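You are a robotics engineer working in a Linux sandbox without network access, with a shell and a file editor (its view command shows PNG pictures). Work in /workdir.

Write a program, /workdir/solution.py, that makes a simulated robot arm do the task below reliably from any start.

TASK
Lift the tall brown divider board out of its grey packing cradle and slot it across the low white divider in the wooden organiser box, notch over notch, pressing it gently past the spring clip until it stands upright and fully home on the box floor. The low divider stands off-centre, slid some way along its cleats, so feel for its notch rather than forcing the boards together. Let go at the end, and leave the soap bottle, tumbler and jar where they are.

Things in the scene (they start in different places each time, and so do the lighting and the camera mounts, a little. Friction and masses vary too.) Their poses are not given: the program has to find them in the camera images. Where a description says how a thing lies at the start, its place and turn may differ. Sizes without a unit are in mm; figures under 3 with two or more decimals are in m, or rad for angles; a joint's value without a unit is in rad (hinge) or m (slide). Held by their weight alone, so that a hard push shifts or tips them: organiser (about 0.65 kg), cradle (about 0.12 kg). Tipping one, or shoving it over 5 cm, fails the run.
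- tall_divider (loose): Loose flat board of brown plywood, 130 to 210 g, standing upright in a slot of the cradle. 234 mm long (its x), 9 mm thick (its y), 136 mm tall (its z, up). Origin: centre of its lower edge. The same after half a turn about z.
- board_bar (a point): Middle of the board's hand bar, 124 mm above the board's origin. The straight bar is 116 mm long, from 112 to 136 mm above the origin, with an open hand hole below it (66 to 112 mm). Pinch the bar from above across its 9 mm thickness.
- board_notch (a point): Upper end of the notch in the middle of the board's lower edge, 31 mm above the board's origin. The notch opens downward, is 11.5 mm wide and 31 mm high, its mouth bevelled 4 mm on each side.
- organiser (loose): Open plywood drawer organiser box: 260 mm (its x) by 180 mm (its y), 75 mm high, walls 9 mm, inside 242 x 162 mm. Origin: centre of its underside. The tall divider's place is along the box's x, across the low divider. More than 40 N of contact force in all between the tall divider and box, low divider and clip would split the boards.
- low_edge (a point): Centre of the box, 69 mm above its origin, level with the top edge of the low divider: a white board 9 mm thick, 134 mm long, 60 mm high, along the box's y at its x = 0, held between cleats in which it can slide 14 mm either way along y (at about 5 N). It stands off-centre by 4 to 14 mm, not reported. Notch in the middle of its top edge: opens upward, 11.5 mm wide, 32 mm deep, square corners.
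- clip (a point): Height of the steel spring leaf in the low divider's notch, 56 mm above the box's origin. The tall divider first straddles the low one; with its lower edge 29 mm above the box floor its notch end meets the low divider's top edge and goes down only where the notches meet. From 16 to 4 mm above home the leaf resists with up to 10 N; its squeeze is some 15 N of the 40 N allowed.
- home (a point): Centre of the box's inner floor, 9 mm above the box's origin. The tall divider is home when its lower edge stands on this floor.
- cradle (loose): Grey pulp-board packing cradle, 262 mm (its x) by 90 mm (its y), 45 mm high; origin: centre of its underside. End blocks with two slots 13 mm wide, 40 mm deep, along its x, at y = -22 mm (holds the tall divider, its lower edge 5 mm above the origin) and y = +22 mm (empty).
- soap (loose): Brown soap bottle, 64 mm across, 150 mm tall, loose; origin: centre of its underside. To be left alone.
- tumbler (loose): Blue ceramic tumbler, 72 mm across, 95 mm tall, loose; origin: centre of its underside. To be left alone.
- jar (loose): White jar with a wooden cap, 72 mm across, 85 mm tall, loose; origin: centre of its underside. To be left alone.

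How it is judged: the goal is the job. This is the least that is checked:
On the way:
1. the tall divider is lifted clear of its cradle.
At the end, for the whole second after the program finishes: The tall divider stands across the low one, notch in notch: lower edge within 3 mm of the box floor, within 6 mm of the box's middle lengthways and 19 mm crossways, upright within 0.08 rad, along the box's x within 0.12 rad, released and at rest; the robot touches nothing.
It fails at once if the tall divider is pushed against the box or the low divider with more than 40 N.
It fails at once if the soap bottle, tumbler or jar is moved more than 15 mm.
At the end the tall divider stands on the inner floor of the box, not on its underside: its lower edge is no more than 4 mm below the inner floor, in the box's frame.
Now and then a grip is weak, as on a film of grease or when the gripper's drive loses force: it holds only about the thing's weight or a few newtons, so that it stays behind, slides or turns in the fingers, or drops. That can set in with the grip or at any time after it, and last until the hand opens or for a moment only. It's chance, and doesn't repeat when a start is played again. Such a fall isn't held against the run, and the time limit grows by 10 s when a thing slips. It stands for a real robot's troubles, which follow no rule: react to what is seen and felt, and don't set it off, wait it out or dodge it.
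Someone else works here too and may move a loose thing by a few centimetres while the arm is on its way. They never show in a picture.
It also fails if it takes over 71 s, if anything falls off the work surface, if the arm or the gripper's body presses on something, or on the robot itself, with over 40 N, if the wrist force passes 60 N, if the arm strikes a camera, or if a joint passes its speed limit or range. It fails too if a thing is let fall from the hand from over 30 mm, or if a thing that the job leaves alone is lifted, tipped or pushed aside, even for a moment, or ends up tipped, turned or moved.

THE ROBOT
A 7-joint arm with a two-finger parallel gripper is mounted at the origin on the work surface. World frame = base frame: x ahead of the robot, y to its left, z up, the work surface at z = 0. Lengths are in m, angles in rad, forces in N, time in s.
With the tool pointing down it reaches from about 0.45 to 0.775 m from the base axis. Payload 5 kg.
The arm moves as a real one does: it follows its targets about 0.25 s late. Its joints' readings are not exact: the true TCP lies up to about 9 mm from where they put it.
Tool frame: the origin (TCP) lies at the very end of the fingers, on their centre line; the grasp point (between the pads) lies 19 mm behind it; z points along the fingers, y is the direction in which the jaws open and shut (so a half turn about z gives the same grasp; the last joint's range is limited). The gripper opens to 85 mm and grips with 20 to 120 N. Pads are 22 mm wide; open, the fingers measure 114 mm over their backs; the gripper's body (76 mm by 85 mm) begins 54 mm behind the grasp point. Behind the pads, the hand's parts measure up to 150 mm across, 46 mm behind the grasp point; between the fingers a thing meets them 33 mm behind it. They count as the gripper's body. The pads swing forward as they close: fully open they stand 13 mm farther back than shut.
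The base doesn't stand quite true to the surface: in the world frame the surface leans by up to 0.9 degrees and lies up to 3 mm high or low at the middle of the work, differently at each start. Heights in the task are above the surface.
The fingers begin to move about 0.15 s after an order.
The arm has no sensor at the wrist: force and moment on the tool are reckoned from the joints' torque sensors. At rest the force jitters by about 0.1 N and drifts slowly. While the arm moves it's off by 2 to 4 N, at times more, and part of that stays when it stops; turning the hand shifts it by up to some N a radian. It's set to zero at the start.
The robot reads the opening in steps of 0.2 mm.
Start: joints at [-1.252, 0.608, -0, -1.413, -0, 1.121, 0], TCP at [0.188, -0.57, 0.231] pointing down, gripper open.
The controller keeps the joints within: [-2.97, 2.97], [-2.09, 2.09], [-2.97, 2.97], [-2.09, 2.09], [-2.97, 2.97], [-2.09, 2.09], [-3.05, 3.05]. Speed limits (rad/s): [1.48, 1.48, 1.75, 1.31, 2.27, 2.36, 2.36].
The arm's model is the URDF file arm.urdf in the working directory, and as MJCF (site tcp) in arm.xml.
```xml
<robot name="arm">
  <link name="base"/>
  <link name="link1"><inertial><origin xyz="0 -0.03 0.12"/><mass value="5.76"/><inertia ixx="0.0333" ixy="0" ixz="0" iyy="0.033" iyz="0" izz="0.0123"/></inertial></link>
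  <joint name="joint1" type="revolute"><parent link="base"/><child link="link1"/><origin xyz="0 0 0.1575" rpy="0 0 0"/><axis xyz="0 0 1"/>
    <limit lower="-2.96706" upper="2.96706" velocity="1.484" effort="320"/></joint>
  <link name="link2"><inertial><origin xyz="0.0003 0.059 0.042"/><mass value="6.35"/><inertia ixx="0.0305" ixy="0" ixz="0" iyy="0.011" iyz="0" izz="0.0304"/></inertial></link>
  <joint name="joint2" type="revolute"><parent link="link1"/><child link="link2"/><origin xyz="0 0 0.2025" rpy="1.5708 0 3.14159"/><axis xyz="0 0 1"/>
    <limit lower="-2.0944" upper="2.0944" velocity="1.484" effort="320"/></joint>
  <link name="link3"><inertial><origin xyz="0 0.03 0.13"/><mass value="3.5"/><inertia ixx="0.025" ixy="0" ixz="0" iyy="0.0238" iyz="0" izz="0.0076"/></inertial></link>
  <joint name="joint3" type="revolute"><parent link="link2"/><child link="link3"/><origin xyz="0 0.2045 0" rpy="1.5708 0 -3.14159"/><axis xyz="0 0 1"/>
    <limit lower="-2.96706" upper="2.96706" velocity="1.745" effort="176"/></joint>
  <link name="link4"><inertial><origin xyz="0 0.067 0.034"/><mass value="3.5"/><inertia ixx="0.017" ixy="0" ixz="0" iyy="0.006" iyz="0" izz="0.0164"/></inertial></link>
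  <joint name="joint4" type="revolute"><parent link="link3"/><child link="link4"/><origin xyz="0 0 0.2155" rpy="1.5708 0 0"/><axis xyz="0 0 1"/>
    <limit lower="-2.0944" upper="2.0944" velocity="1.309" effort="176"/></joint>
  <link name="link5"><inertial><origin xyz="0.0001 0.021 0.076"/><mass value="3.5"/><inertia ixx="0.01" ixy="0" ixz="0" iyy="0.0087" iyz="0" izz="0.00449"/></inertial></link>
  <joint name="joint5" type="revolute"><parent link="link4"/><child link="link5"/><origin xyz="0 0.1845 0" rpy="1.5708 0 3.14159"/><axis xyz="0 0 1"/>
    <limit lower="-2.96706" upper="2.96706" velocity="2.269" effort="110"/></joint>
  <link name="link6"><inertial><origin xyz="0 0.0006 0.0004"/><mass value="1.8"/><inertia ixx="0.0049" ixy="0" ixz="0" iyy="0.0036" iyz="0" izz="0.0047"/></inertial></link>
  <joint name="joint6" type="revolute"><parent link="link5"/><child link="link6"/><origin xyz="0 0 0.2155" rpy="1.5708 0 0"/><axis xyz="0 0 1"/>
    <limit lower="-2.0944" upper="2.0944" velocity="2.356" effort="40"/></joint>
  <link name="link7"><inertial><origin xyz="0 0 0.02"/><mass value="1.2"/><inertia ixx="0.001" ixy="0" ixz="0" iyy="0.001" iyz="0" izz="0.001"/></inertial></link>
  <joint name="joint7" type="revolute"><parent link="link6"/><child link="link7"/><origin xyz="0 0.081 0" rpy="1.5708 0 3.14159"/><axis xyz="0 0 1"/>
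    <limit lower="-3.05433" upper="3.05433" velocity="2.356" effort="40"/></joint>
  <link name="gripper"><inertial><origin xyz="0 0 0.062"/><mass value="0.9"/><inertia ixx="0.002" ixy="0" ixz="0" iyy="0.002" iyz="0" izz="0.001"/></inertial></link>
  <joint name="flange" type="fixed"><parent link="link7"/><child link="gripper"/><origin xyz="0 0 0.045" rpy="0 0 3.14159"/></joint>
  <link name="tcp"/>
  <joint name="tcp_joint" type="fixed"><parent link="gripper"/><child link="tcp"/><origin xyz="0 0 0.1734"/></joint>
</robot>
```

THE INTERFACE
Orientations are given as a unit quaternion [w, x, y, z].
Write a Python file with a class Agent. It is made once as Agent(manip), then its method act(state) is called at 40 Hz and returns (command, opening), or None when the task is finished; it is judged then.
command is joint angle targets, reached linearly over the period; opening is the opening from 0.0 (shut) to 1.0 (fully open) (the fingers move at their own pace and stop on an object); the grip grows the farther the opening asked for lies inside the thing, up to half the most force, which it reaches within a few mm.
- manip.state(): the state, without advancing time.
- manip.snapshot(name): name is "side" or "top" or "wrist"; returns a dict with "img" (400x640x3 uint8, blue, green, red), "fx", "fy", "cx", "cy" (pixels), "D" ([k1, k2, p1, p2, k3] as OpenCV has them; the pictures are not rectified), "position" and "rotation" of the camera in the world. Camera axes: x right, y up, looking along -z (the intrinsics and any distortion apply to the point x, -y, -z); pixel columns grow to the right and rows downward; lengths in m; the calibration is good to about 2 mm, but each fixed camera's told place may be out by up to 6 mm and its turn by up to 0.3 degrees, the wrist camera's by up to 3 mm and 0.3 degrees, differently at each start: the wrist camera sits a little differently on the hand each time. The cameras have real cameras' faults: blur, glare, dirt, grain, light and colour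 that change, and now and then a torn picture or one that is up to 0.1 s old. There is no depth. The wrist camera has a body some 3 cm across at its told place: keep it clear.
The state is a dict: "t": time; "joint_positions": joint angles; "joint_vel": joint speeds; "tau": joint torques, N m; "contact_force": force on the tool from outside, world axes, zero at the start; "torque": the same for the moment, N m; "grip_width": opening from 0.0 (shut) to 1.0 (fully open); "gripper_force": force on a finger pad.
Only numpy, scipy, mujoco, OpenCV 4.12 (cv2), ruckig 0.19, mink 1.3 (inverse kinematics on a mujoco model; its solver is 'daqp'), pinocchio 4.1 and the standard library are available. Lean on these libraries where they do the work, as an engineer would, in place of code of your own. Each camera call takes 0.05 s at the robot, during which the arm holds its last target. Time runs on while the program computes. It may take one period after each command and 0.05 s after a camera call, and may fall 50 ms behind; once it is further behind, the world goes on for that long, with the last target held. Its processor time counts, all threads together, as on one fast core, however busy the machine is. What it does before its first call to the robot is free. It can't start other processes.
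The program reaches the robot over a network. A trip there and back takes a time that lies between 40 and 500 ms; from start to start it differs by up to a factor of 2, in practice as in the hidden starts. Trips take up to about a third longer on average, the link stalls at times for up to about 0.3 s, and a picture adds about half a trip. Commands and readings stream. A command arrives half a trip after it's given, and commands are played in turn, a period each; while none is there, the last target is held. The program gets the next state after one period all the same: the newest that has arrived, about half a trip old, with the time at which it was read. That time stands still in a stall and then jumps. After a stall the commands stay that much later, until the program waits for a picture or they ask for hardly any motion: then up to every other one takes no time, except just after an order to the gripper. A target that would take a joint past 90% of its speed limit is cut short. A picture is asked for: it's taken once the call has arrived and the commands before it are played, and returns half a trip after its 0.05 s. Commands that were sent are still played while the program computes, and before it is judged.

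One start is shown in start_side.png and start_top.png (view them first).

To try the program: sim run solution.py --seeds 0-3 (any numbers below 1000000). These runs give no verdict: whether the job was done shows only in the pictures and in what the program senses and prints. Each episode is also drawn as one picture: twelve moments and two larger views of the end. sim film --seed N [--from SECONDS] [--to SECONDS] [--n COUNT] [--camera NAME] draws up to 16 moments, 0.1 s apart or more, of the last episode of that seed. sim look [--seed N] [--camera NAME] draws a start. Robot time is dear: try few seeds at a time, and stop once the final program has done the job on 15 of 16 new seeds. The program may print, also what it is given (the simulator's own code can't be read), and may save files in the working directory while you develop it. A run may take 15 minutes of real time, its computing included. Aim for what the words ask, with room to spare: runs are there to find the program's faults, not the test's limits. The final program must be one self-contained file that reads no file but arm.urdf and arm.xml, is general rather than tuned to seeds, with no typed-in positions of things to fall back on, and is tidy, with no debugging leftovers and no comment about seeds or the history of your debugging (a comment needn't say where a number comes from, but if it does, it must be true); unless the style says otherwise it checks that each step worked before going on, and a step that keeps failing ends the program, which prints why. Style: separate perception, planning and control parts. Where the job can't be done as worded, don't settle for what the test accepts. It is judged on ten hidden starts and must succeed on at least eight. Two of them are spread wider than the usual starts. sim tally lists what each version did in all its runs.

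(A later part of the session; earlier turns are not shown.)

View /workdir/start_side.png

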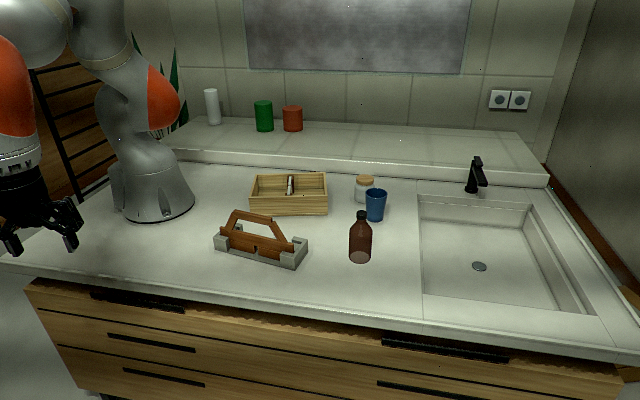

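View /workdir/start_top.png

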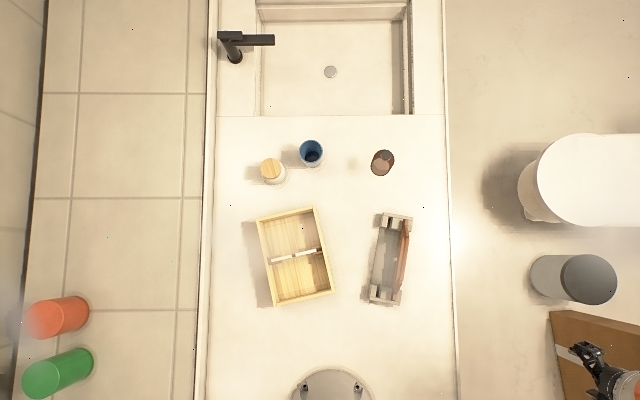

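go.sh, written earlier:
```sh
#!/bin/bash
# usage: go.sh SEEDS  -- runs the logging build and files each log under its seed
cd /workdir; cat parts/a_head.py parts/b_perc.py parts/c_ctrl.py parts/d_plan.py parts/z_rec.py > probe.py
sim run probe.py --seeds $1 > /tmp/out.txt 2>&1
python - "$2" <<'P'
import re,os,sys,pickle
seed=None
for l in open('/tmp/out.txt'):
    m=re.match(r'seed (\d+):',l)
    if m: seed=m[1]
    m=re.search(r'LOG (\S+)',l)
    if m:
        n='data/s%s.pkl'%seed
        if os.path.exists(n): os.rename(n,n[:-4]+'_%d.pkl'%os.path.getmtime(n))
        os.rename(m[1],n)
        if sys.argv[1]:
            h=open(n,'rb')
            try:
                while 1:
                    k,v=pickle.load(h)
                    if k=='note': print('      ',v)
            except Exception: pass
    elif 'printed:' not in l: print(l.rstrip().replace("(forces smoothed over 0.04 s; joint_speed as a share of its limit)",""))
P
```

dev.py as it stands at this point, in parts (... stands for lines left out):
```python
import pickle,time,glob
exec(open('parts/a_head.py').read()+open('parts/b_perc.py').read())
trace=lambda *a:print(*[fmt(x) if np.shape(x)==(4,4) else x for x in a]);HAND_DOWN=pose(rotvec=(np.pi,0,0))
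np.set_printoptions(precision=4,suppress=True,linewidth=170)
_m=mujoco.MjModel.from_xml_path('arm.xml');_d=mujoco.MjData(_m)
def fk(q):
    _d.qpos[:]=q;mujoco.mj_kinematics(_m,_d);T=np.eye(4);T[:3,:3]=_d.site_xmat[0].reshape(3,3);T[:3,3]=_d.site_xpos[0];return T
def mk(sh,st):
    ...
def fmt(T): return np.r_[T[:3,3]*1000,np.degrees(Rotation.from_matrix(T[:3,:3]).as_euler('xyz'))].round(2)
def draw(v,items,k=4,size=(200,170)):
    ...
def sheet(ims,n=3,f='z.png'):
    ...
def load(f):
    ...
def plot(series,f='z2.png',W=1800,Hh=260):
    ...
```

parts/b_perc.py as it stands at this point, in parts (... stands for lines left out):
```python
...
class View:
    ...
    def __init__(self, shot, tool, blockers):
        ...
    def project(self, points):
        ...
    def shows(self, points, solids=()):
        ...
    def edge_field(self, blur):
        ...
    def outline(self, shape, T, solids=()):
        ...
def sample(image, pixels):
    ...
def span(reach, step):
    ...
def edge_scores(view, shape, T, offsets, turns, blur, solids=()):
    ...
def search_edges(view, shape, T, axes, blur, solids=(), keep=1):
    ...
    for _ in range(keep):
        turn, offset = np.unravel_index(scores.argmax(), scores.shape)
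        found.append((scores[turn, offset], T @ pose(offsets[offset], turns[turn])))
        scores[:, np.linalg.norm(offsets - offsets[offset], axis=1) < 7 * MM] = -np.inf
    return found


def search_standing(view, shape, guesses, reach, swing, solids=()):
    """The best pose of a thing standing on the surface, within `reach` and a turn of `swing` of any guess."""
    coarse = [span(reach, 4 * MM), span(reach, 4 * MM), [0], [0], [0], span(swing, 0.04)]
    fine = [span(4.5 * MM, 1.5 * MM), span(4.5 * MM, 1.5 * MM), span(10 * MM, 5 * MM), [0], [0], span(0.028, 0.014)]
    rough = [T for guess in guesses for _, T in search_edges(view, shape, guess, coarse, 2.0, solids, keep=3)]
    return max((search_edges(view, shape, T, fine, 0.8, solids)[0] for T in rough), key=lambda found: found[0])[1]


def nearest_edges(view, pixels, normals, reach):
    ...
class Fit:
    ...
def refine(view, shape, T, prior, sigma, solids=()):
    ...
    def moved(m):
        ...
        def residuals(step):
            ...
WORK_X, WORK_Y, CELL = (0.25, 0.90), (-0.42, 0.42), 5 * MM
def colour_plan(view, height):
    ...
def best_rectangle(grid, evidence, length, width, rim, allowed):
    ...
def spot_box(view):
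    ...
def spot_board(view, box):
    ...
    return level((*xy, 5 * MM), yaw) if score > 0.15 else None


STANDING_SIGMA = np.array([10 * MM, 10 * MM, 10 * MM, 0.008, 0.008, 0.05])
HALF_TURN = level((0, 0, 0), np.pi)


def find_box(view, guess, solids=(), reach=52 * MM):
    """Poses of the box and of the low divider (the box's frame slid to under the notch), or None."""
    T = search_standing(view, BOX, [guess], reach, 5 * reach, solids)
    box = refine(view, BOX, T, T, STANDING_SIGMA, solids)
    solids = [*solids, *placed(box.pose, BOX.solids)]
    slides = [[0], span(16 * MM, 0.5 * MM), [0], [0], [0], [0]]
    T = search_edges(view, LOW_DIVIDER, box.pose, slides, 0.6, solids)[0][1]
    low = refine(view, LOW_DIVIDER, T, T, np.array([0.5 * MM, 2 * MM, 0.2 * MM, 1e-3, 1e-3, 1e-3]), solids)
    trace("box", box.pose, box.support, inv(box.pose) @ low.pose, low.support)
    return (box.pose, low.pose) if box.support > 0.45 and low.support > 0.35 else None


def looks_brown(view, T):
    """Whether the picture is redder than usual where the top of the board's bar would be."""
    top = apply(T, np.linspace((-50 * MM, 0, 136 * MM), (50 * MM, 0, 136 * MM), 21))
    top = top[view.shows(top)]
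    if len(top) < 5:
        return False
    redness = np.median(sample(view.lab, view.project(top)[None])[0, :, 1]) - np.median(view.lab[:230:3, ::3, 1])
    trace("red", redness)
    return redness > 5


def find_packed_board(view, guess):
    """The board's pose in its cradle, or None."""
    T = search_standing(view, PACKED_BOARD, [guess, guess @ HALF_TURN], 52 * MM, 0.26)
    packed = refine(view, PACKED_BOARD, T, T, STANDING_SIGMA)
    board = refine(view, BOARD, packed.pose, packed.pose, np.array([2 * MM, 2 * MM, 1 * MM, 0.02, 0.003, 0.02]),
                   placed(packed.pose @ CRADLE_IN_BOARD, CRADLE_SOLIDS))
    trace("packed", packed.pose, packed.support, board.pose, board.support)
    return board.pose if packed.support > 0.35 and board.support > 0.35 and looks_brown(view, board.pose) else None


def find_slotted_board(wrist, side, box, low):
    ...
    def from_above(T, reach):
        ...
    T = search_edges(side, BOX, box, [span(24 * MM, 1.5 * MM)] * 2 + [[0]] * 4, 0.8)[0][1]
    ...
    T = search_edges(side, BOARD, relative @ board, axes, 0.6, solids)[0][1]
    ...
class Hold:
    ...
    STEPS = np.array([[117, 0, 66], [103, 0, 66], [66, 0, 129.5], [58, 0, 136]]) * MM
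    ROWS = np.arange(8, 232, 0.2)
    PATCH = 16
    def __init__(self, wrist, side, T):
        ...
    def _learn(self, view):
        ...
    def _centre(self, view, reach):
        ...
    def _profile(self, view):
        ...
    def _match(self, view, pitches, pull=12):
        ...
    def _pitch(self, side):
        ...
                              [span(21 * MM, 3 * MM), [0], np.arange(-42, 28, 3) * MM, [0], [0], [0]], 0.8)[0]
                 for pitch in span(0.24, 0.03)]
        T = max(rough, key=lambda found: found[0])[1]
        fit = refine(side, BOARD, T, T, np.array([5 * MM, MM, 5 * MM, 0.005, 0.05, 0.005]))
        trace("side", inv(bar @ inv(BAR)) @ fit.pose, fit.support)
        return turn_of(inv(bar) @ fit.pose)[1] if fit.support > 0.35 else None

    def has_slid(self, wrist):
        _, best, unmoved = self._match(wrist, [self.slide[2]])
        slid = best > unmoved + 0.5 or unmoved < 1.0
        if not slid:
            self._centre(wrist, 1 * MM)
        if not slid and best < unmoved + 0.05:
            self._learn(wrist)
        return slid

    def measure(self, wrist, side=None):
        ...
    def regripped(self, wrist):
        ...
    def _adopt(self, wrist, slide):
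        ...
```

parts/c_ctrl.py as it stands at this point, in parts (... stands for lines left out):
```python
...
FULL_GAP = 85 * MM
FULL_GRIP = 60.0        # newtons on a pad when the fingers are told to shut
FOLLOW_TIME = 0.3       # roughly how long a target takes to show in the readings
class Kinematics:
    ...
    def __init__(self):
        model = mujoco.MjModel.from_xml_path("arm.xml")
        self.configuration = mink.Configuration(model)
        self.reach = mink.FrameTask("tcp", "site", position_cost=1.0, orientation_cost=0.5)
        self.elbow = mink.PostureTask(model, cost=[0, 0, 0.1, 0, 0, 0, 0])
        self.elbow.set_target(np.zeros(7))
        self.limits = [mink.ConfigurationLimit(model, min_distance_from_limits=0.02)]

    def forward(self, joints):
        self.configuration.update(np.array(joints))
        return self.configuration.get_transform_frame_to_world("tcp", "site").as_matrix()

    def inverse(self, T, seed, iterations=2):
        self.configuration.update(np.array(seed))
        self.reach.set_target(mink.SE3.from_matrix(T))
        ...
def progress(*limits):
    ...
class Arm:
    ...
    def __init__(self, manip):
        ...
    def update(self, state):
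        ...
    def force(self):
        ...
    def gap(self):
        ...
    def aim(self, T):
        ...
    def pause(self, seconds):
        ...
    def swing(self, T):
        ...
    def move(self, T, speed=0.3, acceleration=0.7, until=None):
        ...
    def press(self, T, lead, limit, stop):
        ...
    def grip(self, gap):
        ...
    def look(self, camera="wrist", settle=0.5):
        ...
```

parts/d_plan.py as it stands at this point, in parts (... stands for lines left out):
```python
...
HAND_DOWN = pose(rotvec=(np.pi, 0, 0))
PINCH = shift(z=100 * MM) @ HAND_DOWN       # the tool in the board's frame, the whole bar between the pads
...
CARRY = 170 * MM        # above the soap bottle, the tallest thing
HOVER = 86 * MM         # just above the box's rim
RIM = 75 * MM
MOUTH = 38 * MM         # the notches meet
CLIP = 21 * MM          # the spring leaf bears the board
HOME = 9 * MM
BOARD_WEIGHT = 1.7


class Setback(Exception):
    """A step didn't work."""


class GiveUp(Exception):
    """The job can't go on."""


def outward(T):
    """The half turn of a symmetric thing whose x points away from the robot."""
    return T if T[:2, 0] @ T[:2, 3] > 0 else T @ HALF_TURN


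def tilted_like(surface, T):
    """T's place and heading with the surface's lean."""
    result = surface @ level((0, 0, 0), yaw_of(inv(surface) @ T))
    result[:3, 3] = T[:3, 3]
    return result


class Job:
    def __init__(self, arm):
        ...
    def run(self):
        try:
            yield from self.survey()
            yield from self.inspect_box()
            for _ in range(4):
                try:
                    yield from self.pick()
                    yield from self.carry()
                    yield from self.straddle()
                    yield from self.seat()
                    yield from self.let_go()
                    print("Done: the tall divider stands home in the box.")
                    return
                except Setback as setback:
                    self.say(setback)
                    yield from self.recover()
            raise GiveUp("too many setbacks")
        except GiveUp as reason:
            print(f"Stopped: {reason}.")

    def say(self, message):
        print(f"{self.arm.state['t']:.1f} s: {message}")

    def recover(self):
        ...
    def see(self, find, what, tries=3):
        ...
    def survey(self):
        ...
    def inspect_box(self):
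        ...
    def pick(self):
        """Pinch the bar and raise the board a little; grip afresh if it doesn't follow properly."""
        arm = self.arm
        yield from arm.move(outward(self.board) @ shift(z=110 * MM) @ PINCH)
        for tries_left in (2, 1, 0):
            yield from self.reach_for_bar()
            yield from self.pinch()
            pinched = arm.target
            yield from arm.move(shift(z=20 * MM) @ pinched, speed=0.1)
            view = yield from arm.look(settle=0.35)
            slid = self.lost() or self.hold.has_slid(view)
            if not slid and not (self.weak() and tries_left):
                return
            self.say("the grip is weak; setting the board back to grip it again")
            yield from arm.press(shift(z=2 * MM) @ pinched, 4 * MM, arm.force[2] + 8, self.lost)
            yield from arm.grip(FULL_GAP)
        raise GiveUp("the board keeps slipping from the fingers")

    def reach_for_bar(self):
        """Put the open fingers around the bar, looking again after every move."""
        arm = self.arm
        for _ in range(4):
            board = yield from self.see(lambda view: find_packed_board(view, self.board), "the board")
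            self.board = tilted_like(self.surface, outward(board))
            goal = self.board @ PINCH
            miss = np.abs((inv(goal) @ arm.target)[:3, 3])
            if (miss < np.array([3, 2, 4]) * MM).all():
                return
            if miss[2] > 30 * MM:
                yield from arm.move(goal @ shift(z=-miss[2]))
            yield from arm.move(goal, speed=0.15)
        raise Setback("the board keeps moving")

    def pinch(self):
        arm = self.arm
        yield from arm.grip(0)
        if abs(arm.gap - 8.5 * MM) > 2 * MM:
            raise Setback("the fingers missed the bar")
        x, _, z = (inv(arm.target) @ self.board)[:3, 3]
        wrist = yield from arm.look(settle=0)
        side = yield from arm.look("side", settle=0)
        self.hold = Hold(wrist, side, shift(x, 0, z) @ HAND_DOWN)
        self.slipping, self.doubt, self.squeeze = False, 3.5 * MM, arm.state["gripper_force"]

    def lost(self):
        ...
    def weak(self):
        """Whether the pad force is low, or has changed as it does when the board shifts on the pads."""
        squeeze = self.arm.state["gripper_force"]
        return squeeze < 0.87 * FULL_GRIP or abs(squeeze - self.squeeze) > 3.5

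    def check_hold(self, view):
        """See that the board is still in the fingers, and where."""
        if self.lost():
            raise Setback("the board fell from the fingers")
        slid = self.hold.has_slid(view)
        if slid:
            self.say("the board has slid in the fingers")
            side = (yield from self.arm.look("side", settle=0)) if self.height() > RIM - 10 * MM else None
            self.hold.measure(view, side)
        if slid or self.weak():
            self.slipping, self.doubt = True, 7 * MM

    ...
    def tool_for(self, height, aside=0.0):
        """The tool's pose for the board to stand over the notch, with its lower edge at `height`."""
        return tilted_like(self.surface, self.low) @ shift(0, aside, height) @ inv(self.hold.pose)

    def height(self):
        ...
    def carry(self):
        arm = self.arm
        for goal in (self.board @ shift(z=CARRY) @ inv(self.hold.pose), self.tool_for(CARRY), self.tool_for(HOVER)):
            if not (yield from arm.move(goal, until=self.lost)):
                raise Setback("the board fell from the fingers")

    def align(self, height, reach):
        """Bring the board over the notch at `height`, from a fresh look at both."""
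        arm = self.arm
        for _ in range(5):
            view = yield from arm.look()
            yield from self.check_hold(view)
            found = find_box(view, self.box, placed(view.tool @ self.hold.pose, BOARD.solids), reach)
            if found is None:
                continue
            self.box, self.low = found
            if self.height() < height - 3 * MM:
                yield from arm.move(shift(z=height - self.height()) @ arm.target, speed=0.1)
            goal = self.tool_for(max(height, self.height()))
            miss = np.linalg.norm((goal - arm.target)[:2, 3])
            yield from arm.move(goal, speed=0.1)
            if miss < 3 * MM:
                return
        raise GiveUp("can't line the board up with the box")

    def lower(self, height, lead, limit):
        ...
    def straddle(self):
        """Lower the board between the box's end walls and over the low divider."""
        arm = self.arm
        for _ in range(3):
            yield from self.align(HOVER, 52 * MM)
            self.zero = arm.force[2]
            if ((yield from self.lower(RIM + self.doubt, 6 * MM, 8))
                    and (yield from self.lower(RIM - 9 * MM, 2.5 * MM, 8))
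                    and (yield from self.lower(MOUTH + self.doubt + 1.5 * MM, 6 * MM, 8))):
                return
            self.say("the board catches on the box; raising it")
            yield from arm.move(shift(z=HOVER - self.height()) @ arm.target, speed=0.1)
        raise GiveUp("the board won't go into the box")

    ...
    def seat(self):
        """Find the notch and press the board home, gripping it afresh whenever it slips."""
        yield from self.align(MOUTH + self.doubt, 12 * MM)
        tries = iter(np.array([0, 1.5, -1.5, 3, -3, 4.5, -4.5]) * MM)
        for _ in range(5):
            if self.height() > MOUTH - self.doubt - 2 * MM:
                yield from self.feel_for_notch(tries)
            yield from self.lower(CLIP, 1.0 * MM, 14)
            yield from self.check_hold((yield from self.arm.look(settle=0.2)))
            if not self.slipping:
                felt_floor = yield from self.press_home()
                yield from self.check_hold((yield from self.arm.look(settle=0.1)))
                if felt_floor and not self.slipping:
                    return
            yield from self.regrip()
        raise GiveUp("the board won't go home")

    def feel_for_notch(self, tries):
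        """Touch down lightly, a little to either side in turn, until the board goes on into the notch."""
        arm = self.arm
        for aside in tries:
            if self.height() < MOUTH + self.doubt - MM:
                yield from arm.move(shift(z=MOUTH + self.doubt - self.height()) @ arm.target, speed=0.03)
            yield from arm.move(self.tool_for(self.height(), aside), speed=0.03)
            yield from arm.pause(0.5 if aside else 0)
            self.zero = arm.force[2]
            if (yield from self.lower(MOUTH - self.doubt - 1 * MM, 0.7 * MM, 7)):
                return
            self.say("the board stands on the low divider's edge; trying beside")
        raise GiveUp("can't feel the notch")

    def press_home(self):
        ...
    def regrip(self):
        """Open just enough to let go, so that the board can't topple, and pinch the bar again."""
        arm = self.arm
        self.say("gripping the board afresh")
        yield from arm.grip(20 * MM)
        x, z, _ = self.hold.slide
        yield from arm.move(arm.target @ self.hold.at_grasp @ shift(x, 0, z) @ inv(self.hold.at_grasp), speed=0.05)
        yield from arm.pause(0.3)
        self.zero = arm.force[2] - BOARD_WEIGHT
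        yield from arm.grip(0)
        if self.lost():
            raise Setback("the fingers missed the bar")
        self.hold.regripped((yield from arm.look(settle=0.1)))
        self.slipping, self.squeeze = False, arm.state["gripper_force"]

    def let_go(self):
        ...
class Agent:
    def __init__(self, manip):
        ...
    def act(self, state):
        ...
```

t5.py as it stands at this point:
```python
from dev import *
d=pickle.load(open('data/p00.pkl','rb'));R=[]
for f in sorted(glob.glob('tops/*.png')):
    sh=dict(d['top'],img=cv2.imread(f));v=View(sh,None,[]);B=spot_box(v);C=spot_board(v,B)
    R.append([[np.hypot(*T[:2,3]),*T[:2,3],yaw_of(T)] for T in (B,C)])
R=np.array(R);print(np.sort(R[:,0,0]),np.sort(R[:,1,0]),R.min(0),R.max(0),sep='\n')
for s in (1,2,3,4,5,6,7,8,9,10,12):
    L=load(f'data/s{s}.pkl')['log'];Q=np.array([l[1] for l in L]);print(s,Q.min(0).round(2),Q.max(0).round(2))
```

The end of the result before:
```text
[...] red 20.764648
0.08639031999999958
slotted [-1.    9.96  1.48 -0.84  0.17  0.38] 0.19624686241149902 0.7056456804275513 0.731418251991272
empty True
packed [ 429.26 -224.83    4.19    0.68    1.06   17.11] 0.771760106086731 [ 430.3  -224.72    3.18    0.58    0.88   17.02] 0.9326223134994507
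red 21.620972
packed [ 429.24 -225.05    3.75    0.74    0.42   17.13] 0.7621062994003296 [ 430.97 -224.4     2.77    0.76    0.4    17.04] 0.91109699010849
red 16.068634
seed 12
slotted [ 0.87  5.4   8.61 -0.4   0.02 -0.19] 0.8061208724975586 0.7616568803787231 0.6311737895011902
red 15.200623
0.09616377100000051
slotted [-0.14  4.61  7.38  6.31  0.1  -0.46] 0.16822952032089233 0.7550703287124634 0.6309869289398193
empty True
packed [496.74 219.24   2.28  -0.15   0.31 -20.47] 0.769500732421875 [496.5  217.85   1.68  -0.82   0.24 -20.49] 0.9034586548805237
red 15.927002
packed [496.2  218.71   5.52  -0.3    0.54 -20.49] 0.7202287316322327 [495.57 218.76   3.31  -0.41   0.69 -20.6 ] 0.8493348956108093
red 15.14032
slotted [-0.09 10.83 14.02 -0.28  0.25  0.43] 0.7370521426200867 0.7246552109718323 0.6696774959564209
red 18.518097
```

```bash
cd /workdir; python - <<'E'
b=open('parts/b_perc.py').read()
b=b.replace('''    def has_slid(self, wrist):
        _, best, unmoved = self._match(wrist, [self.slide[2]])
        slid = best > unmoved + 0.5 or unmoved < 1.0
''','''    def has_slid(self, wrist, suspected):
        """Whether the board has moved in the fingers. Unless that is `suspected`, it takes clear evidence."""
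        _, best, unmoved = self._match(wrist, [self.slide[2]])
        slid = best > unmoved + (0.35 if suspected else 0.9)
''')
open('parts/b_perc.py','w').write(b)
c=open('parts/c_ctrl.py').read()
c=c.replace('''min_distance_from_limits=0.02)]
''','''min_distance_from_limits=0.02)]
        self.shoulder = self.configuration.data.body("link2").xpos.copy()
        self.wrist = apply(inv(self.forward(np.zeros(7))), self.configuration.data.body("link6").xpos)

    def strain(self, T):
        """How far the wrist would be outside the distances from the shoulder that the elbow spans with ease."""
        distance = np.linalg.norm(apply(T, self.wrist) - self.shoulder)
        return max(0.45 - distance, distance - 0.78, 0.0)
''')
open('parts/c_ctrl.py','w').write(c)
E
cat > parts/d_plan.py <<'E'
# ------------------------------------------------------------------------------------- planning

HAND_DOWN = pose(rotvec=(np.pi, 0, 0))
LOOKOUT = shift(0.5, 0, 0.4) @ HAND_DOWN    # from here the wrist camera overlooks the work area

# Heights of the board's lower edge above the surface.
CARRY = 170 * MM        # above the soap bottle, the tallest thing
HOVER = 86 * MM         # just above the box's rim
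RIM = 75 * MM
MOUTH = 38 * MM         # the board's notch end meets the low divider's top edge
CLIP = 21 * MM          # the spring leaf bears the board
HOME = 9 * MM

# How far the board's height in the hand may be out: after a clean grasp, and once it has slipped.
SURE, UNSURE = 4 * MM, 7 * MM
BOARD_WEIGHT = 1.7


class Setback(Exception):
    """A step didn't work and the hand isn't bearing the board; the job can be taken up again."""


class GiveUp(Exception):
    """The job can't go on."""


def outward(T):
    """The half turn of a symmetric thing whose x points away from the robot."""
    return T if T[:2, 0] @ T[:2, 3] > 0 else T @ HALF_TURN


def tilted_like(surface, T):
    """T's place and heading with the surface's lean."""
    result = surface @ level((0, 0, 0), yaw_of(inv(surface) @ T))
    result[:3, 3] = T[:3, 3]
    return result


def plan_pinch(kinematics, board, box):
    """The tool in the board's frame: the whole bar between the pads, leaning only as far as reach demands."""
    stations = [T @ shift(z=height) for T in (board, box) for height in (0, CARRY)]
    pinches = [BAR @ pose(rotvec=(0, lean, 0)) @ shift(z=-24 * MM) @ HAND_DOWN
               for lean in sorted(span(0.25, 0.025), key=abs)]
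    return min(pinches, key=lambda pinch: max(kinematics.strain(T @ pinch) for T in stations))


class Job:
    """The steps of the job, as generators that yield once per control period."""

    def __init__(self, arm):
        self.arm = arm
        self.box = self.low = self.board = None     # latest poses of box, low divider and standing board
        self.surface = None         # a pose with the surface's lean
        self.surveyed_notch = 0.0   # the notch's offset along the box's y, as seen with an empty hand
        self.pinch = self.hold = None
        self.doubt = SURE
        self.slipping = False
        self.squeeze = 0.0          # the pad force just after gripping
        self.zero = 0.0             # the upward force reading with the board hanging free

    def run(self):
        try:
            yield from self.survey()
            slotted = None
            for _ in range(4):
                try:
                    if slotted is None:
                        yield from self.pick()
                        yield from self.carry()
                        yield from self.straddle()
                    else:
                        yield from self.retake(slotted)
                    yield from self.seat()
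                except Setback as setback:
                    self.say(setback)
                slotted = yield from self.let_go_and_look()
                if slotted is not None and self.is_home(slotted):
                    self.say("done: the tall divider stands home in the box")
                    return
                if slotted is None and not (yield from self.visit_cradle()):
                    raise GiveUp("the board stands neither in the notch nor in the cradle, so I can't pinch its bar")
            raise GiveUp("too many setbacks")
        except GiveUp as reason:
            self.say(f"stopped: {reason}")

    def say(self, message):
        print(f"{self.arm.state['t']:.1f} s: {message}")

    # Finding the things

    def see(self, find):
        """What `find` makes of a wrist picture, or None. After a poor one the camera shifts, for dirt and glare."""
        arm = self.arm
        for dodge in (0, 12 * MM, -24 * MM):
            yield from arm.move(arm.target @ shift(y=dodge), speed=0.1)
            found = find((yield from arm.look()))
            if found is not None:
                return found
        return None

    def survey(self):
        """Find the box and the board roughly from overhead, then exactly from close by."""
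        arm = self.arm
        for camera in ("top", "wrist"):
            if camera == "wrist":
                yield from arm.swing(LOOKOUT)
            view = yield from arm.look(camera, settle=0.5 if camera == "wrist" else 0)
            self.box = self.box if self.low is not None else spot_box(view)
            self.board = None if self.box is None else spot_board(view, self.box)
            trace("spot", self.box, self.board)
            if self.board is None:
                continue
            if self.low is None:
                yield from arm.swing(outward(self.box) @ shift(-15 * MM, 0, 230 * MM) @ HAND_DOWN)
                if not (yield from self.inspect_box()):
                    continue
                self.surface = self.box
            if (yield from self.visit_cradle()):
                return
        raise GiveUp("can't find the box and the board")

    def inspect_box(self):
        found = yield from self.see(lambda view: find_box(view, outward(self.box)))
        if found:
            self.box, self.low = found
            self.surveyed_notch = (inv(self.box) @ self.low)[1, 3]
        return bool(found)

    def visit_cradle(self):
        """Hover over the cradle and find the board in it."""
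        self.pinch = plan_pinch(self.arm.kinematics, outward(self.board), self.box)
        yield from self.arm.move(outward(self.board) @ shift(z=110 * MM) @ self.pinch)
        board = yield from self.see(lambda view: find_packed_board(view, self.board))
        if board is not None:
            self.board = tilted_like(self.surface, outward(board))
        return board is not None

    # Taking the board

    def pick(self):
        """Pinch the bar and raise the board a little; grip it afresh if it doesn't follow properly."""
        arm = self.arm
        self.pinch = plan_pinch(arm.kinematics, self.board, self.box)
        for tries_left in (2, 1, 0):
            yield from self.reach_for_bar()
            yield from self.close_on_bar(SURE)
            pinched = arm.target
            yield from arm.move(shift(z=20 * MM) @ pinched, speed=0.1)
            view = yield from arm.look(settle=0.35)
            slid = self.lost() or self.hold.has_slid(view, self.weak())
            if not slid and not (self.weak() and tries_left):
                return
            self.say("the grip is weak; setting the board back to grip it again")
            yield from arm.press(shift(z=2 * MM) @ pinched, 4 * MM, arm.force[2] + 8, self.lost)
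            yield from arm.grip(FULL_GAP)
        raise GiveUp("the board keeps slipping from the fingers")

    def descend_to_bar(self):
        arm, goal = self.arm, self.board @ self.pinch
        above = arm.target[2, 3] - goal[2, 3]
        if above > 30 * MM:
            yield from arm.move(shift(z=above) @ goal)
        limit = arm.force[2] + 12
        if not (yield from arm.move(goal, speed=0.12, until=lambda: arm.force[2] > limit)):
            raise Setback("the fingers met something on the way to the bar")

    def reach_for_bar(self):
        """Put the open fingers around the bar, looking again after every move."""
        for _ in range(3):
            yield from self.descend_to_bar()
            board = find_packed_board((yield from self.arm.look()), self.board)
            if board is None:
                continue
            board[2, 3] = (board[2, 3] + self.board[2, 3]) / 2      # from so close its height is seen less well
            self.board = tilted_like(self.surface, outward(board))
            miss = (inv(self.board) @ self.arm.target - self.pinch)[:3, 3]
            if (np.abs(miss) < np.array([3, 2, 4]) * MM).all():
                return
        raise Setback("can't get the fingers around the bar")

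    def close_on_bar(self, doubt):
        arm = self.arm
        yield from arm.grip(0)
        if abs(arm.gap - 8.5 * MM) > 2 * MM:
            raise Setback("the fingers missed the bar")
        pinch = self.pinch.copy()       # the pads centre and square the board, but leave it as it was in their plane
        pinch[[0, 2], 3] = (inv(self.board) @ arm.target)[[0, 2], 3]
        wrist = yield from arm.look(settle=0)
        side = yield from arm.look("side", settle=0)
        self.hold = Hold(wrist, side, inv(pinch))
        self.slipping, self.doubt, self.squeeze = False, doubt, arm.state["gripper_force"]

    def retake(self, slotted):
        """Pinch the board where it stands in the notch."""
        self.say("the board stands in the notch but isn't home; taking it again")
        self.board = tilted_like(self.surface, slotted)
        yield from self.descend_to_bar()
        yield from self.arm.pause(0.5)
        self.zero = self.arm.force[2] - BOARD_WEIGHT
        yield from self.close_on_bar(UNSURE)

    def lost(self):
        return self.arm.gap < 5 * MM

    def weak(self):
        """Whether the pad force is low, or has changed as it does when the board shifts on the pads."""
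        squeeze = self.arm.state["gripper_force"]
        return squeeze < 0.87 * FULL_GRIP or abs(squeeze - self.squeeze) > 2.5

    def check_hold(self, view):
        """See that the board is still in the fingers, and where."""
        if self.lost():
            raise Setback("the board fell from the fingers")
        slid = self.hold.has_slid(view, self.weak())
        if slid:
            self.say("the board has slid in the fingers")
            side = (yield from self.arm.look("side", settle=0)) if self.height() > RIM - 10 * MM else None
            self.hold.measure(view, side)
        if slid or self.weak():
            self.slipping, self.doubt = True, UNSURE

    # Bringing it to the box

    def tool_for(self, height, aside=0.0):
        """The tool's pose for the board to stand over the notch, with its lower edge at `height`."""
        return tilted_like(self.surface, self.low) @ shift(0, aside, height) @ inv(self.hold.pose)

    def height(self):
        return (inv(self.low) @ self.arm.target @ self.hold.pose)[2, 3]

    def carry(self):
        for goal in (self.board @ shift(z=CARRY) @ inv(self.hold.pose), self.tool_for(CARRY), self.tool_for(HOVER)):
            yield from self.arm.move(goal)
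            if self.lost():
                raise Setback("the board fell from the fingers")

    def raise_to(self, height):
        if self.height() < height - 0.5 * MM:
            yield from self.arm.move(shift(z=height - self.height()) @ self.arm.target, speed=0.1)

    def align(self, height):
        """Bring the board over the notch, no lower than `height`, from a fresh look at both."""
        arm = self.arm
        for _ in range(5):
            view = yield from arm.look()
            yield from self.check_hold(view)
            found = find_box(view, self.box, placed(view.tool @ self.hold.pose, BOARD.solids))
            if found is None:
                continue
            self.box, self.low = found
            yield from self.raise_to(height)
            goal = self.tool_for(self.height())
            miss = np.linalg.norm((goal - arm.target)[:2, 3])
            yield from arm.move(goal, speed=0.1)
            if miss < 3 * MM:
                return
        raise GiveUp("can't line the board up with the box")

    def lower(self, height, lead, limit):
        """Lower the board to `height`. Returns False if it meets something solid or `limit` newtons first."""
        arm, held = self.arm, self.hold.pose
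        if self.height() <= height:
            return True
        goal = arm.target @ held @ shift(z=height - self.height()) @ inv(held)
        arrived = yield from arm.press(goal, lead, self.zero + limit, self.lost)
        trace("lower", height * 1e3, arrived, self.height() * 1e3, arm.force[2] - self.zero, arm.state["gripper_force"])
        if self.lost():
            raise Setback("the board fell from the fingers")
        return arrived

    def straddle(self):
        """Lower the board between the box's end walls and over the low divider, to just above its notch."""
        for _ in range(3):
            yield from self.align(HOVER - 2 * MM)
            self.zero = self.arm.force[2]
            if ((yield from self.lower(RIM + self.doubt, 6 * MM, 8))
                    and (yield from self.lower(RIM - 9 * MM, 2.5 * MM, 8))
                    and (yield from self.lower(MOUTH + self.doubt + 1 * MM, 5 * MM, 8))):
                yield from self.align(MOUTH + self.doubt)
                return
            self.say("the board catches on the box; raising it")
            yield from self.raise_to(HOVER)
        raise GiveUp("the board won't go into the box")

    # Seating it

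    def seat(self):
        """Find the notch and press the board home, gripping it afresh whenever it slips."""
        surveyed = self.surveyed_notch - (inv(self.box) @ self.low)[1, 3]
        places = iter([0.0] + [surveyed] * (abs(surveyed) > 2 * MM) + [s * k * 1.5 * MM for k in (1, 2, 3) for s in SIDES])
        for _ in range(5):
            if self.height() > MOUTH - self.doubt:
                yield from self.feel_for_notch(places)
            yield from self.lower(CLIP, (1.0 if self.doubt == SURE else 0.8) * MM, 14)
            yield from self.check_hold((yield from self.arm.look(settle=0.2)))
            if not self.slipping and (yield from self.press_home()):
                return
            yield from self.regrip()
        raise Setback("the board won't go home")

    def feel_for_notch(self, places):
        """Touch down lightly, a little to either side in turn, until the board goes on into the notch."""
        arm, start = self.arm, MOUTH + self.doubt
        for aside in places:
            yield from self.raise_to(start)
            yield from arm.move(self.tool_for(self.height(), aside), speed=0.03)
            yield from arm.pause(0.5 if aside else 0)
            self.zero = arm.force[2]
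            if (yield from self.lower(MOUTH - self.doubt - 0.5 * MM, 0.7 * MM, 7)):
                return
            self.say("the board stands on the low divider's edge; trying beside")
            start = self.height() + 2 * MM
        raise GiveUp("can't feel the notch")

    def press_home(self):
        """Press past the clip, then creep on. Returns whether the floor is felt with the board still firm."""
        past_clip = yield from self.lower(HOME + self.doubt, 0.8 * MM, 14)
        stopped = not past_clip or not (yield from self.lower(HOME - self.doubt, 0.4 * MM, 14))
        yield from self.check_hold((yield from self.arm.look(settle=0.1)))
        return stopped and not self.slipping and self.height() < HOME + self.doubt + 2 * MM

    def regrip(self):
        """Open just enough to let go, so that the board can't topple, and pinch the bar again."""
        arm, hold = self.arm, self.hold
        self.say("gripping the board afresh")
        yield from arm.grip(20 * MM)
        x, z, _ = hold.slide
        yield from arm.move(arm.target @ hold.at_grasp @ shift(x, 0, z) @ inv(hold.at_grasp), speed=0.05)
        yield from arm.pause(0.3)
        self.zero = arm.force[2] - BOARD_WEIGHT
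        yield from arm.grip(0)
        if self.lost():
            raise Setback("the fingers missed the bar")
        hold.regripped((yield from arm.look(settle=0.1)))
        self.slipping, self.doubt, self.squeeze = False, UNSURE, arm.state["gripper_force"]

    # Letting go

    def let_go_and_look(self):
        """Open, withdraw and look at the box from above. Returns the board's pose if it stands in the notch."""
        arm = self.arm
        yield from arm.grip(FULL_GAP)
        above = tilted_like(self.surface, self.low) @ shift(z=110 * MM) @ self.pinch
        yield from arm.move(shift(z=max(above[2, 3] - arm.target[2, 3], 0)) @ arm.target)
        yield from arm.move(above)
        if not (yield from self.inspect_box()):
            raise GiveUp("can't make out the box; the board may be lying on it")
        for _ in range(2):
            wrist = yield from arm.look(settle=0)
            slotted = find_slotted_board(wrist, (yield from arm.look("side", settle=0)), self.box, self.low)
            if slotted is not None:
                return slotted
        return None

    def is_home(self, board):
        relative = inv(self.box) @ board
        lean = np.arccos(min(relative[2, 2], 1.0))
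        return relative[2, 3] < HOME + 2 * MM and abs(relative[0, 3]) < 5 * MM and lean < 0.06


class Agent:
    def __init__(self, manip):
        self.arm = Arm(manip)
        self.steps = Job(self.arm).run()

    def act(self, state):
        self.arm.update(state)
        for _ in self.steps:
            return self.arm.joints, self.arm.opening
        return None
E
cat >> parts/z_rec.py <<'E'
#INJECT
E
sed -i 's#^sim run#[ -n "$INJ" ] \&\& cat inj/$INJ.py >> probe.py\nsim run#' go.sh; mkdir -p inj
cat > inj/peck.py <<'E'
# a wrong notch estimate, to exercise the search by touch
_t=Job.tool_for
def tool_for(s,h,aside=0.): return _t(s,h,aside-(0.0026 if s.low is not None else 0))
Job.tool_for=tool_for
E
cat > inj/lean.py <<'E'
def plan_pinch(k,b,x): return BAR @ pose(rotvec=(0, .25, 0)) @ shift(z=-24 * MM) @ HAND_DOWN
E
F='grep -v -e red -e held'; ./go.sh 11 v | $F; INJ=peck ./go.sh 13 v | $F; INJ=lean ./go.sh 14 v | $F
```

```text
seed 11: stopped at 22.32 s: the program stopped with an error, or used up its computing time (22.32 s, 1.29 s of it while the program computed)
  peaks : {'wrist_N': 3.93, 'joint_speed': 0.74}
    Traceback (most recent call last):
      File "/workdir/probe.py", line 1030, in act
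        _now[0] = st['t']; r = super().act(st)
                               ~~~~~~~~~~~^^^^
      File "/workdir/probe.py", line 1004, in act
        for _ in self.steps:
                 ^^^^^^^^^^
      File "/workdir/probe.py", line 709, in run
        yield from self.seat()
      File "/workdir/probe.py", line 926, in seat
        places = iter([0.0] + [surveyed] * (abs(surveyed) > 2 * MM) + [s * k * 1.5 * MM for k in (1, 2, 3) for s in SIDES])
                              ~~~~~~~~~~~^~~~~~~~~~~~~~~~~~~~~~~~~~
    TypeError: can't multiply sequence by non-int of type 'numpy.bool'
       0.1 spot [440.0 90.0 0.0 0.0 0.0 -20.0] None
       2.8 spot [430.0 70.0 0.0 0.0 0.0 -25.0] [400.0 -250.0 5.0 0.0 0.0 -25.0]
       4.9 box [429.8 71.2 -8.1 -0.3 0.3 -25.0] 0.84 [-0.3 7.0 0.0 -0.0 -0.0 -0.0] 0.89
       7.4 packed [384.7 -265.3 -0.7 -0.4 0.3 -19.6] 0.72 [385.0 -266.2 -0.8 -0.8 0.1 -19.4] 0.71
       10.1 packed [383.5 -265.3 2.0 -0.4 1.0 -19.6] 0.76 [383.7 -265.7 1.6 -0.5 0.8 -19.5] 0.92
       12.6 slide [ 0.  -0.5  0. ] 5.60 5.60
       16.9 slide [-0.25  1.    0.  ] 5.44 5.44
       16.9 box [429.9 71.2 -7.4 -0.2 0.4 -24.9] 0.78 [-0.1 6.9 0.1 -0.0 -0.0 -0.0] 0.75
       17.5 lower 79.00 True 79.00 -0.72 58.28
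       19.7 lower 66.00 True 66.00 -0.39 58.28
       21.4 lower 43.00 True 43.00 0.92 58.28
       22.0 slide [0. 0. 0.] 5.84 5.84
       22.0 box [429.8 71.0 -6.8 -0.5 0.4 -24.8] 0.85 [-0.1 6.9 0.1 -0.0 -0.0 -0.0] 0.71
seed 11 drawn, picture: /workdir/pics/film_19_11.png
1 run
seed 13: stopped at 20.68 s: the program stopped with an error, or used up its computing time (20.68 s, 1.18 s of it while the program computed)
  peaks : {'wrist_N': 3.14, 'joint_speed': 0.72}; upsets: ['organiser was moved 32 mm at 1.7 s']
    Traceback (most recent call last):
      File "/workdir/probe.py", line 1030, in act
        _now[0] = st['t']; r = super().act(st)
                               ~~~~~~~~~~~^^^^
      File "/workdir/probe.py", line 1004, in act
        for _ in self.steps:
                 ^^^^^^^^^^
      File "/workdir/probe.py", line 709, in run
        yield from self.seat()
      File "/workdir/probe.py", line 926, in seat
        places = iter([0.0] + [surveyed] * (abs(surveyed) > 2 * MM) + [s * k * 1.5 * MM for k in (1, 2, 3) for s in SIDES])
                              ~~~~~~~~~~~^~~~~~~~~~~~~~~~~~~~~~~~~~
    TypeError: can't multiply sequence by non-int of type 'numpy.bool'
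       0.1 spot [495.0 -155.0 0.0 0.0 0.0 -10.0] [540.0 210.0 5.0 0.0 0.0 -25.0]
       2.6 box [463.4 -184.3 -0.6 0.1 0.7 -12.9] 0.93 [-0.3 8.2 0.0 -0.0 0.0 -0.0] 0.75
       5.3 packed [529.0 199.7 7.8 -0.5 0.9 -26.1] 0.67 [529.2 199.4 6.3 -0.5 0.8 -26.1] 0.65
       7.9 packed [527.1 200.4 8.5 -0.4 1.7 -26.1] 0.72 [527.2 201.2 6.6 -0.1 1.8 -26.3] 0.80
       10.5 slide [0. 0. 0.] 5.07 5.07
       14.9 slide [0.  0.5 0. ] 4.71 4.71
       14.9 box [463.4 -184.4 -0.8 -0.1 0.7 -12.9] 0.91 [-0.5 8.3 0.1 0.0 0.0 0.0] 0.80
       15.6 lower 79.00 True 79.00 0.00 58.34
       17.6 lower 66.00 True 66.00 1.58 58.34
       19.6 lower 43.00 True 43.00 2.39 58.44
       20.3 slide [ 0. -1.  0.] 4.85 4.85
       20.3 box [463.4 -184.8 -0.4 -0.4 0.9 -12.9] 0.93 [-0.4 8.4 0.1 0.0 0.0 0.0] 0.71
seed 13 drawn, picture: /workdir/pics/film_20_13.png
1 run
seed 14: ran (20.57 s, 1.63 s of it while the program computed)
  peaks : {'wrist_N': 2.78, 'joint_speed': 0.79}
       0.1 spot [460.0 -95.0 0.0 0.0 0.0 20.0] [630.0 200.0 5.0 0.0 0.0 10.0]
       2.6 box [460.7 -101.0 -2.8 0.0 -0.1 18.0] 0.91 [-0.3 11.2 0.0 0.0 0.0 -0.0] 0.86
       5.2 packed [639.6 188.4 3.5 -0.6 -0.2 10.7] 0.69 [641.2 186.9 4.7 -1.5 -0.2 10.9] 0.73
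       7.8 packed [639.7 188.2 2.7 -0.3 -0.0 10.7] 0.77 [639.9 188.2 1.4 -0.3 -0.1 10.6] 0.89
       10.1 slide [-0.25 -0.5   0.  ] 5.74 5.74
       14.3 slide [0. 0. 0.] 4.94 4.94
       14.3 box [460.8 -101.2 -2.2 0.1 -0.1 18.0] 0.89 [-0.4 5.6 0.0 -0.0 -0.0 -0.0] 0.65
       15.5 slide [0. 0. 0.] 5.59 5.59
       15.5 box [460.6 -101.0 -2.0 0.3 -0.0 18.0] 0.90 [-0.3 11.4 0.1 -0.0 -0.0 -0.0] 0.74
       16.6 slide [0. 0. 0.] 5.55 5.55
       16.6 box [460.6 -100.9 -2.1 0.5 -0.0 18.0] 0.88 [-0.4 5.8 0.0 -0.0 -0.0 -0.0] 0.63
       17.7 slide [0. 0. 0.] 5.62 5.62
       17.7 box [460.5 -100.9 -2.1 0.6 0.0 18.0] 0.90 [-0.3 11.2 0.1 -0.0 -0.0 -0.0] 0.71
       18.8 slide [0. 0. 0.] 5.53 5.53
       18.8 box [460.5 -100.6 -2.1 0.9 -0.1 18.0] 0.87 [-0.2 7.2 -0.0 -0.0 0.0 -0.1] 0.58
    19.2 s: stopped: can't line the board up with the box
seed 14 drawn, picture: /workdir/pics/film_21_14.png
1 run
```

```bash
cd /workdir; python - <<'E'
d=open('parts/d_plan.py').read()
i=d.index("        places = iter([0.0]");j=d.index("        for _ in range(5):\n            if self.height() > MOUTH")
d=d[:i]+'''        first = [0.0, surveyed] if abs(surveyed) > 2 * MM else [0.0]
        places = iter(first + [side * step * 1.5 * MM for step in (1, 2, 3) for side in SIDES])
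'''+d[j:]
open('parts/d_plan.py','w').write(d)
from dev import *
d=load('data/s14.pkl');W=[s[2]['img'] for s in d['shots'] if s[0]=='wrist']
sheet([cv2.resize(W[i][20:240,220:420],None,fx=3,fy=3,interpolation=cv2.INTER_CUBIC) for i in (0,5,6)],3)
E
```

View /workdir/z.png

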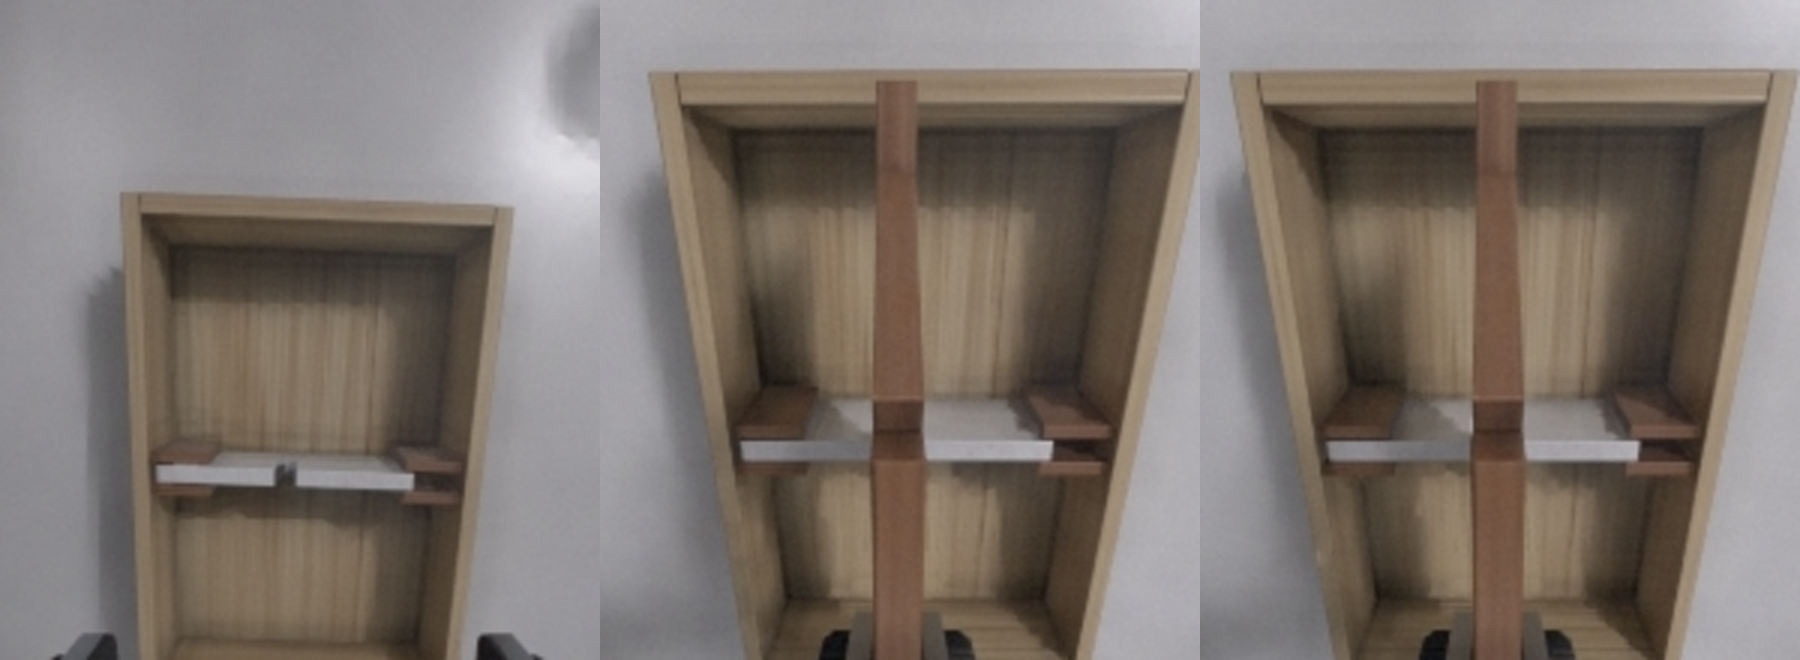

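```bash
cd /workdir; python - <<'E'
b=open('parts/b_perc.py').read()
i=b.index('def find_box');j=b.index('def looks_brown')
b=b[:i]+'''def find_box(view, guess, board=None):
    """Poses of the box and of the low divider (the box's frame slid to under the notch), or None.

    `board` is the tall divider's pose if it hangs in the way.
    """
    solids = [] if board is None else placed(board, [block((-120, 120), (-12, 12), (0, 136))])
    T = search_standing(view, BOX, [guess], solids)
    box = refine(view, BOX, T, T, STANDING_SIGMA, solids)

    slides = span(15 * MM, 0.25 * MM)
    across = np.array([-68.5, -65.5, 65.5, 68.5]) * MM      # just outside and inside the white top edge's ends
    probes = np.stack(np.broadcast_arrays(0, slides[:, None] + across, 69 * MM), axis=-1)
    lightness = sum(sample(view.lab, view.project(apply(box.pose @ shift(x), probes)))[..., 0] for x in span(2 * MM, MM))
    T = box.pose @ shift(y=slides[np.argmax(lightness @ [-1, 1, 1, -1])])
    low = refine(view, LOW_DIVIDER, T, T, np.array([0.5 * MM, 1 * MM, 0.2 * MM, 1e-3, 1e-3, 1e-3]),
                 [*solids, *placed(box.pose, BOX.solids)])
    trace("box", box.pose, box.support, inv(box.pose) @ T, inv(box.pose) @ low.pose, low.support)
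    return (box.pose, low.pose) if box.support > 0.45 and low.support > 0.35 else None


'''+b[j:]
b=b.replace('''def search_standing(view, shape, guesses, reach, swing, solids=()):
    """The best pose of a thing standing on the surface, within `reach` and a turn of `swing` of any guess."""
    coarse = [span(reach, 4 * MM), span(reach, 4 * MM), [0], [0], [0], span(swing, 0.04)]''','''def search_standing(view, shape, guesses, solids=()):
    """The best pose of a thing standing on the surface, some centimetres around any of the guesses."""
    coarse = [span(56 * MM, 4 * MM), span(56 * MM, 4 * MM), [0], [0], [0], span(0.28, 0.04)]''').replace("guess @ HALF_TURN], 52 * MM, 0.26)","guess @ HALF_TURN])")
open('parts/b_perc.py','w').write(b)
d=open('parts/d_plan.py').read()
d=d.replace("placed(view.tool @ self.hold.pose, BOARD.solids))","view.tool @ self.hold.pose)").replace("sorted(span(0.25, 0.025), key=abs)","sorted(np.arange(-4, 11) * 0.025, key=abs)")
open('parts/d_plan.py','w').write(d)
E
cat > t10.py <<'E'
import dev,re,sys
from dev import *
out=[];dev.trace=lambda *a:out.append(a)
for s in sys.argv[1:]:
    d=load(f'data/s{s}.pkl');r=[]
    N={}
    for x in d['note']:
        if x.split()[1] in('box','held'): N.setdefault(x.split()[0],{})[x.split()[1]]=np.array(re.search(r'\[(.*?)\]',x)[1].split(),float)
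    for c,_,sh,st in d['shots']:
        n=N.get('%.1f'%st['t'],{})
        if c=='wrist' and 'box' in n:
            p=n['box'];v=mk(sh,st);H=None
            if 'held' in n: h=n['held'];H=np.eye(4);H[:3,3]=h[:3]/1e3;H[:3,:3]=Rotation.from_euler('xyz',h[3:],degrees=True).as_matrix();H=v.tool@HAND_DOWN@H
            find_box(v,level((p[0]/1e3+.03,p[1]/1e3-.02,0),np.radians(p[5]+5)),H);a=out[-1]
            r.append('%s%.1f/%.1f(%.2f %.2f d%.1f)'%('H' if H is not None else '',a[3][1,3]*1e3,a[4][1,3]*1e3,a[2],a[5],np.linalg.norm(a[1][:2,3]*1e3-p[:2])))
    print(s,*r)
E
python t10.py 1 2 3 4 5 6 7 8 9 10 11 12 13 14
```

```text
1 11.5/12.1(0.87 0.82 d0.0) H11.3/11.6(0.83 0.79 d0.4) H11.5/12.3(0.82 0.70 d0.5) 11.5/11.6(0.90 0.71 d0.1)
2 10.0/10.7(0.78 0.86 d0.0) H10.5/10.8(0.83 0.93 d0.1) H10.7/10.5(0.80 0.82 d0.2) H10.5/10.4(0.86 0.74 d0.2) 10.2/10.5(0.87 0.82 d0.1)
3 9.7/9.8(0.82 0.76 d0.0) H10.0/9.7(0.89 0.81 d0.2) H9.7/9.7(0.80 0.67 d0.2) 9.8/10.1(0.89 0.71 d0.1)
4 12.0/11.7(0.84 0.76 d0.0) H12.0/11.7(0.91 0.74 d0.3) H11.7/11.8(0.90 0.65 d0.2)
5 13.0/13.5(0.92 0.88 d0.0) H12.7/13.3(0.88 0.79 d0.3) H13.0/13.3(0.84 0.77 d0.1) 13.0/13.2(0.94 0.77 d0.1)
6 12.8/13.4(0.89 0.79 d0.0) H12.8/13.1(0.91 0.85 d0.2) H13.3/13.6(0.89 0.80 d0.2) 13.2/12.9(0.92 0.77 d0.1)
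7 8.5/8.2(0.90 0.84 d0.0) H8.0/8.2(0.90 0.80 d0.3) H8.0/8.6(0.93 0.73 d0.2) 8.8/8.2(0.88 0.77 d0.1)
8 5.5/6.1(0.91 0.88 d0.0) H5.8/5.4(0.75 0.63 d0.3) H6.0/5.8(0.90 0.83 d0.3) H5.8/5.6(0.88 0.70 d0.2) 5.8/6.2(0.87 0.81 d0.5)
9 11.2/11.9(0.95 0.80 d0.0) H11.7/11.6(0.92 0.69 d0.4) H11.5/12.0(0.94 0.81 d0.3) H11.5/12.3(0.87 0.69 d0.6) 11.8/11.9(0.97 0.70 d0.1)
10 11.5/11.5(0.93 0.89 d0.0) H11.2/11.6(0.89 0.84 d0.2) H11.5/11.5(0.88 0.76 d0.3) 11.3/11.5(0.93 0.81 d0.1)
11 7.3/7.0(0.84 0.89 d0.0) H7.2/6.9(0.79 0.72 d0.1) H7.0/6.9(0.86 0.65 d0.2)
12 6.8/6.9(0.86 0.80 d0.1) H6.3/6.5(0.86 0.82 d0.1) H6.5/6.6(0.85 0.69 d0.0) 6.7/6.8(0.89 0.74 d0.1)
13 7.7/8.2(0.93 0.76 d0.0) H8.3/8.2(0.92 0.81 d0.1) H8.2/8.4(0.94 0.67 d0.3)
14 11.2/11.2(0.91 0.86 d0.0) H11.3/11.0(0.89 0.70 d0.2) H11.0/11.1(0.90 0.66 d0.1) H11.2/11.0(0.87 0.70 d0.1) H11.2/11.1(0.88 0.69 d0.3) H11.5/11.3(0.88 0.68 d0.3)
```

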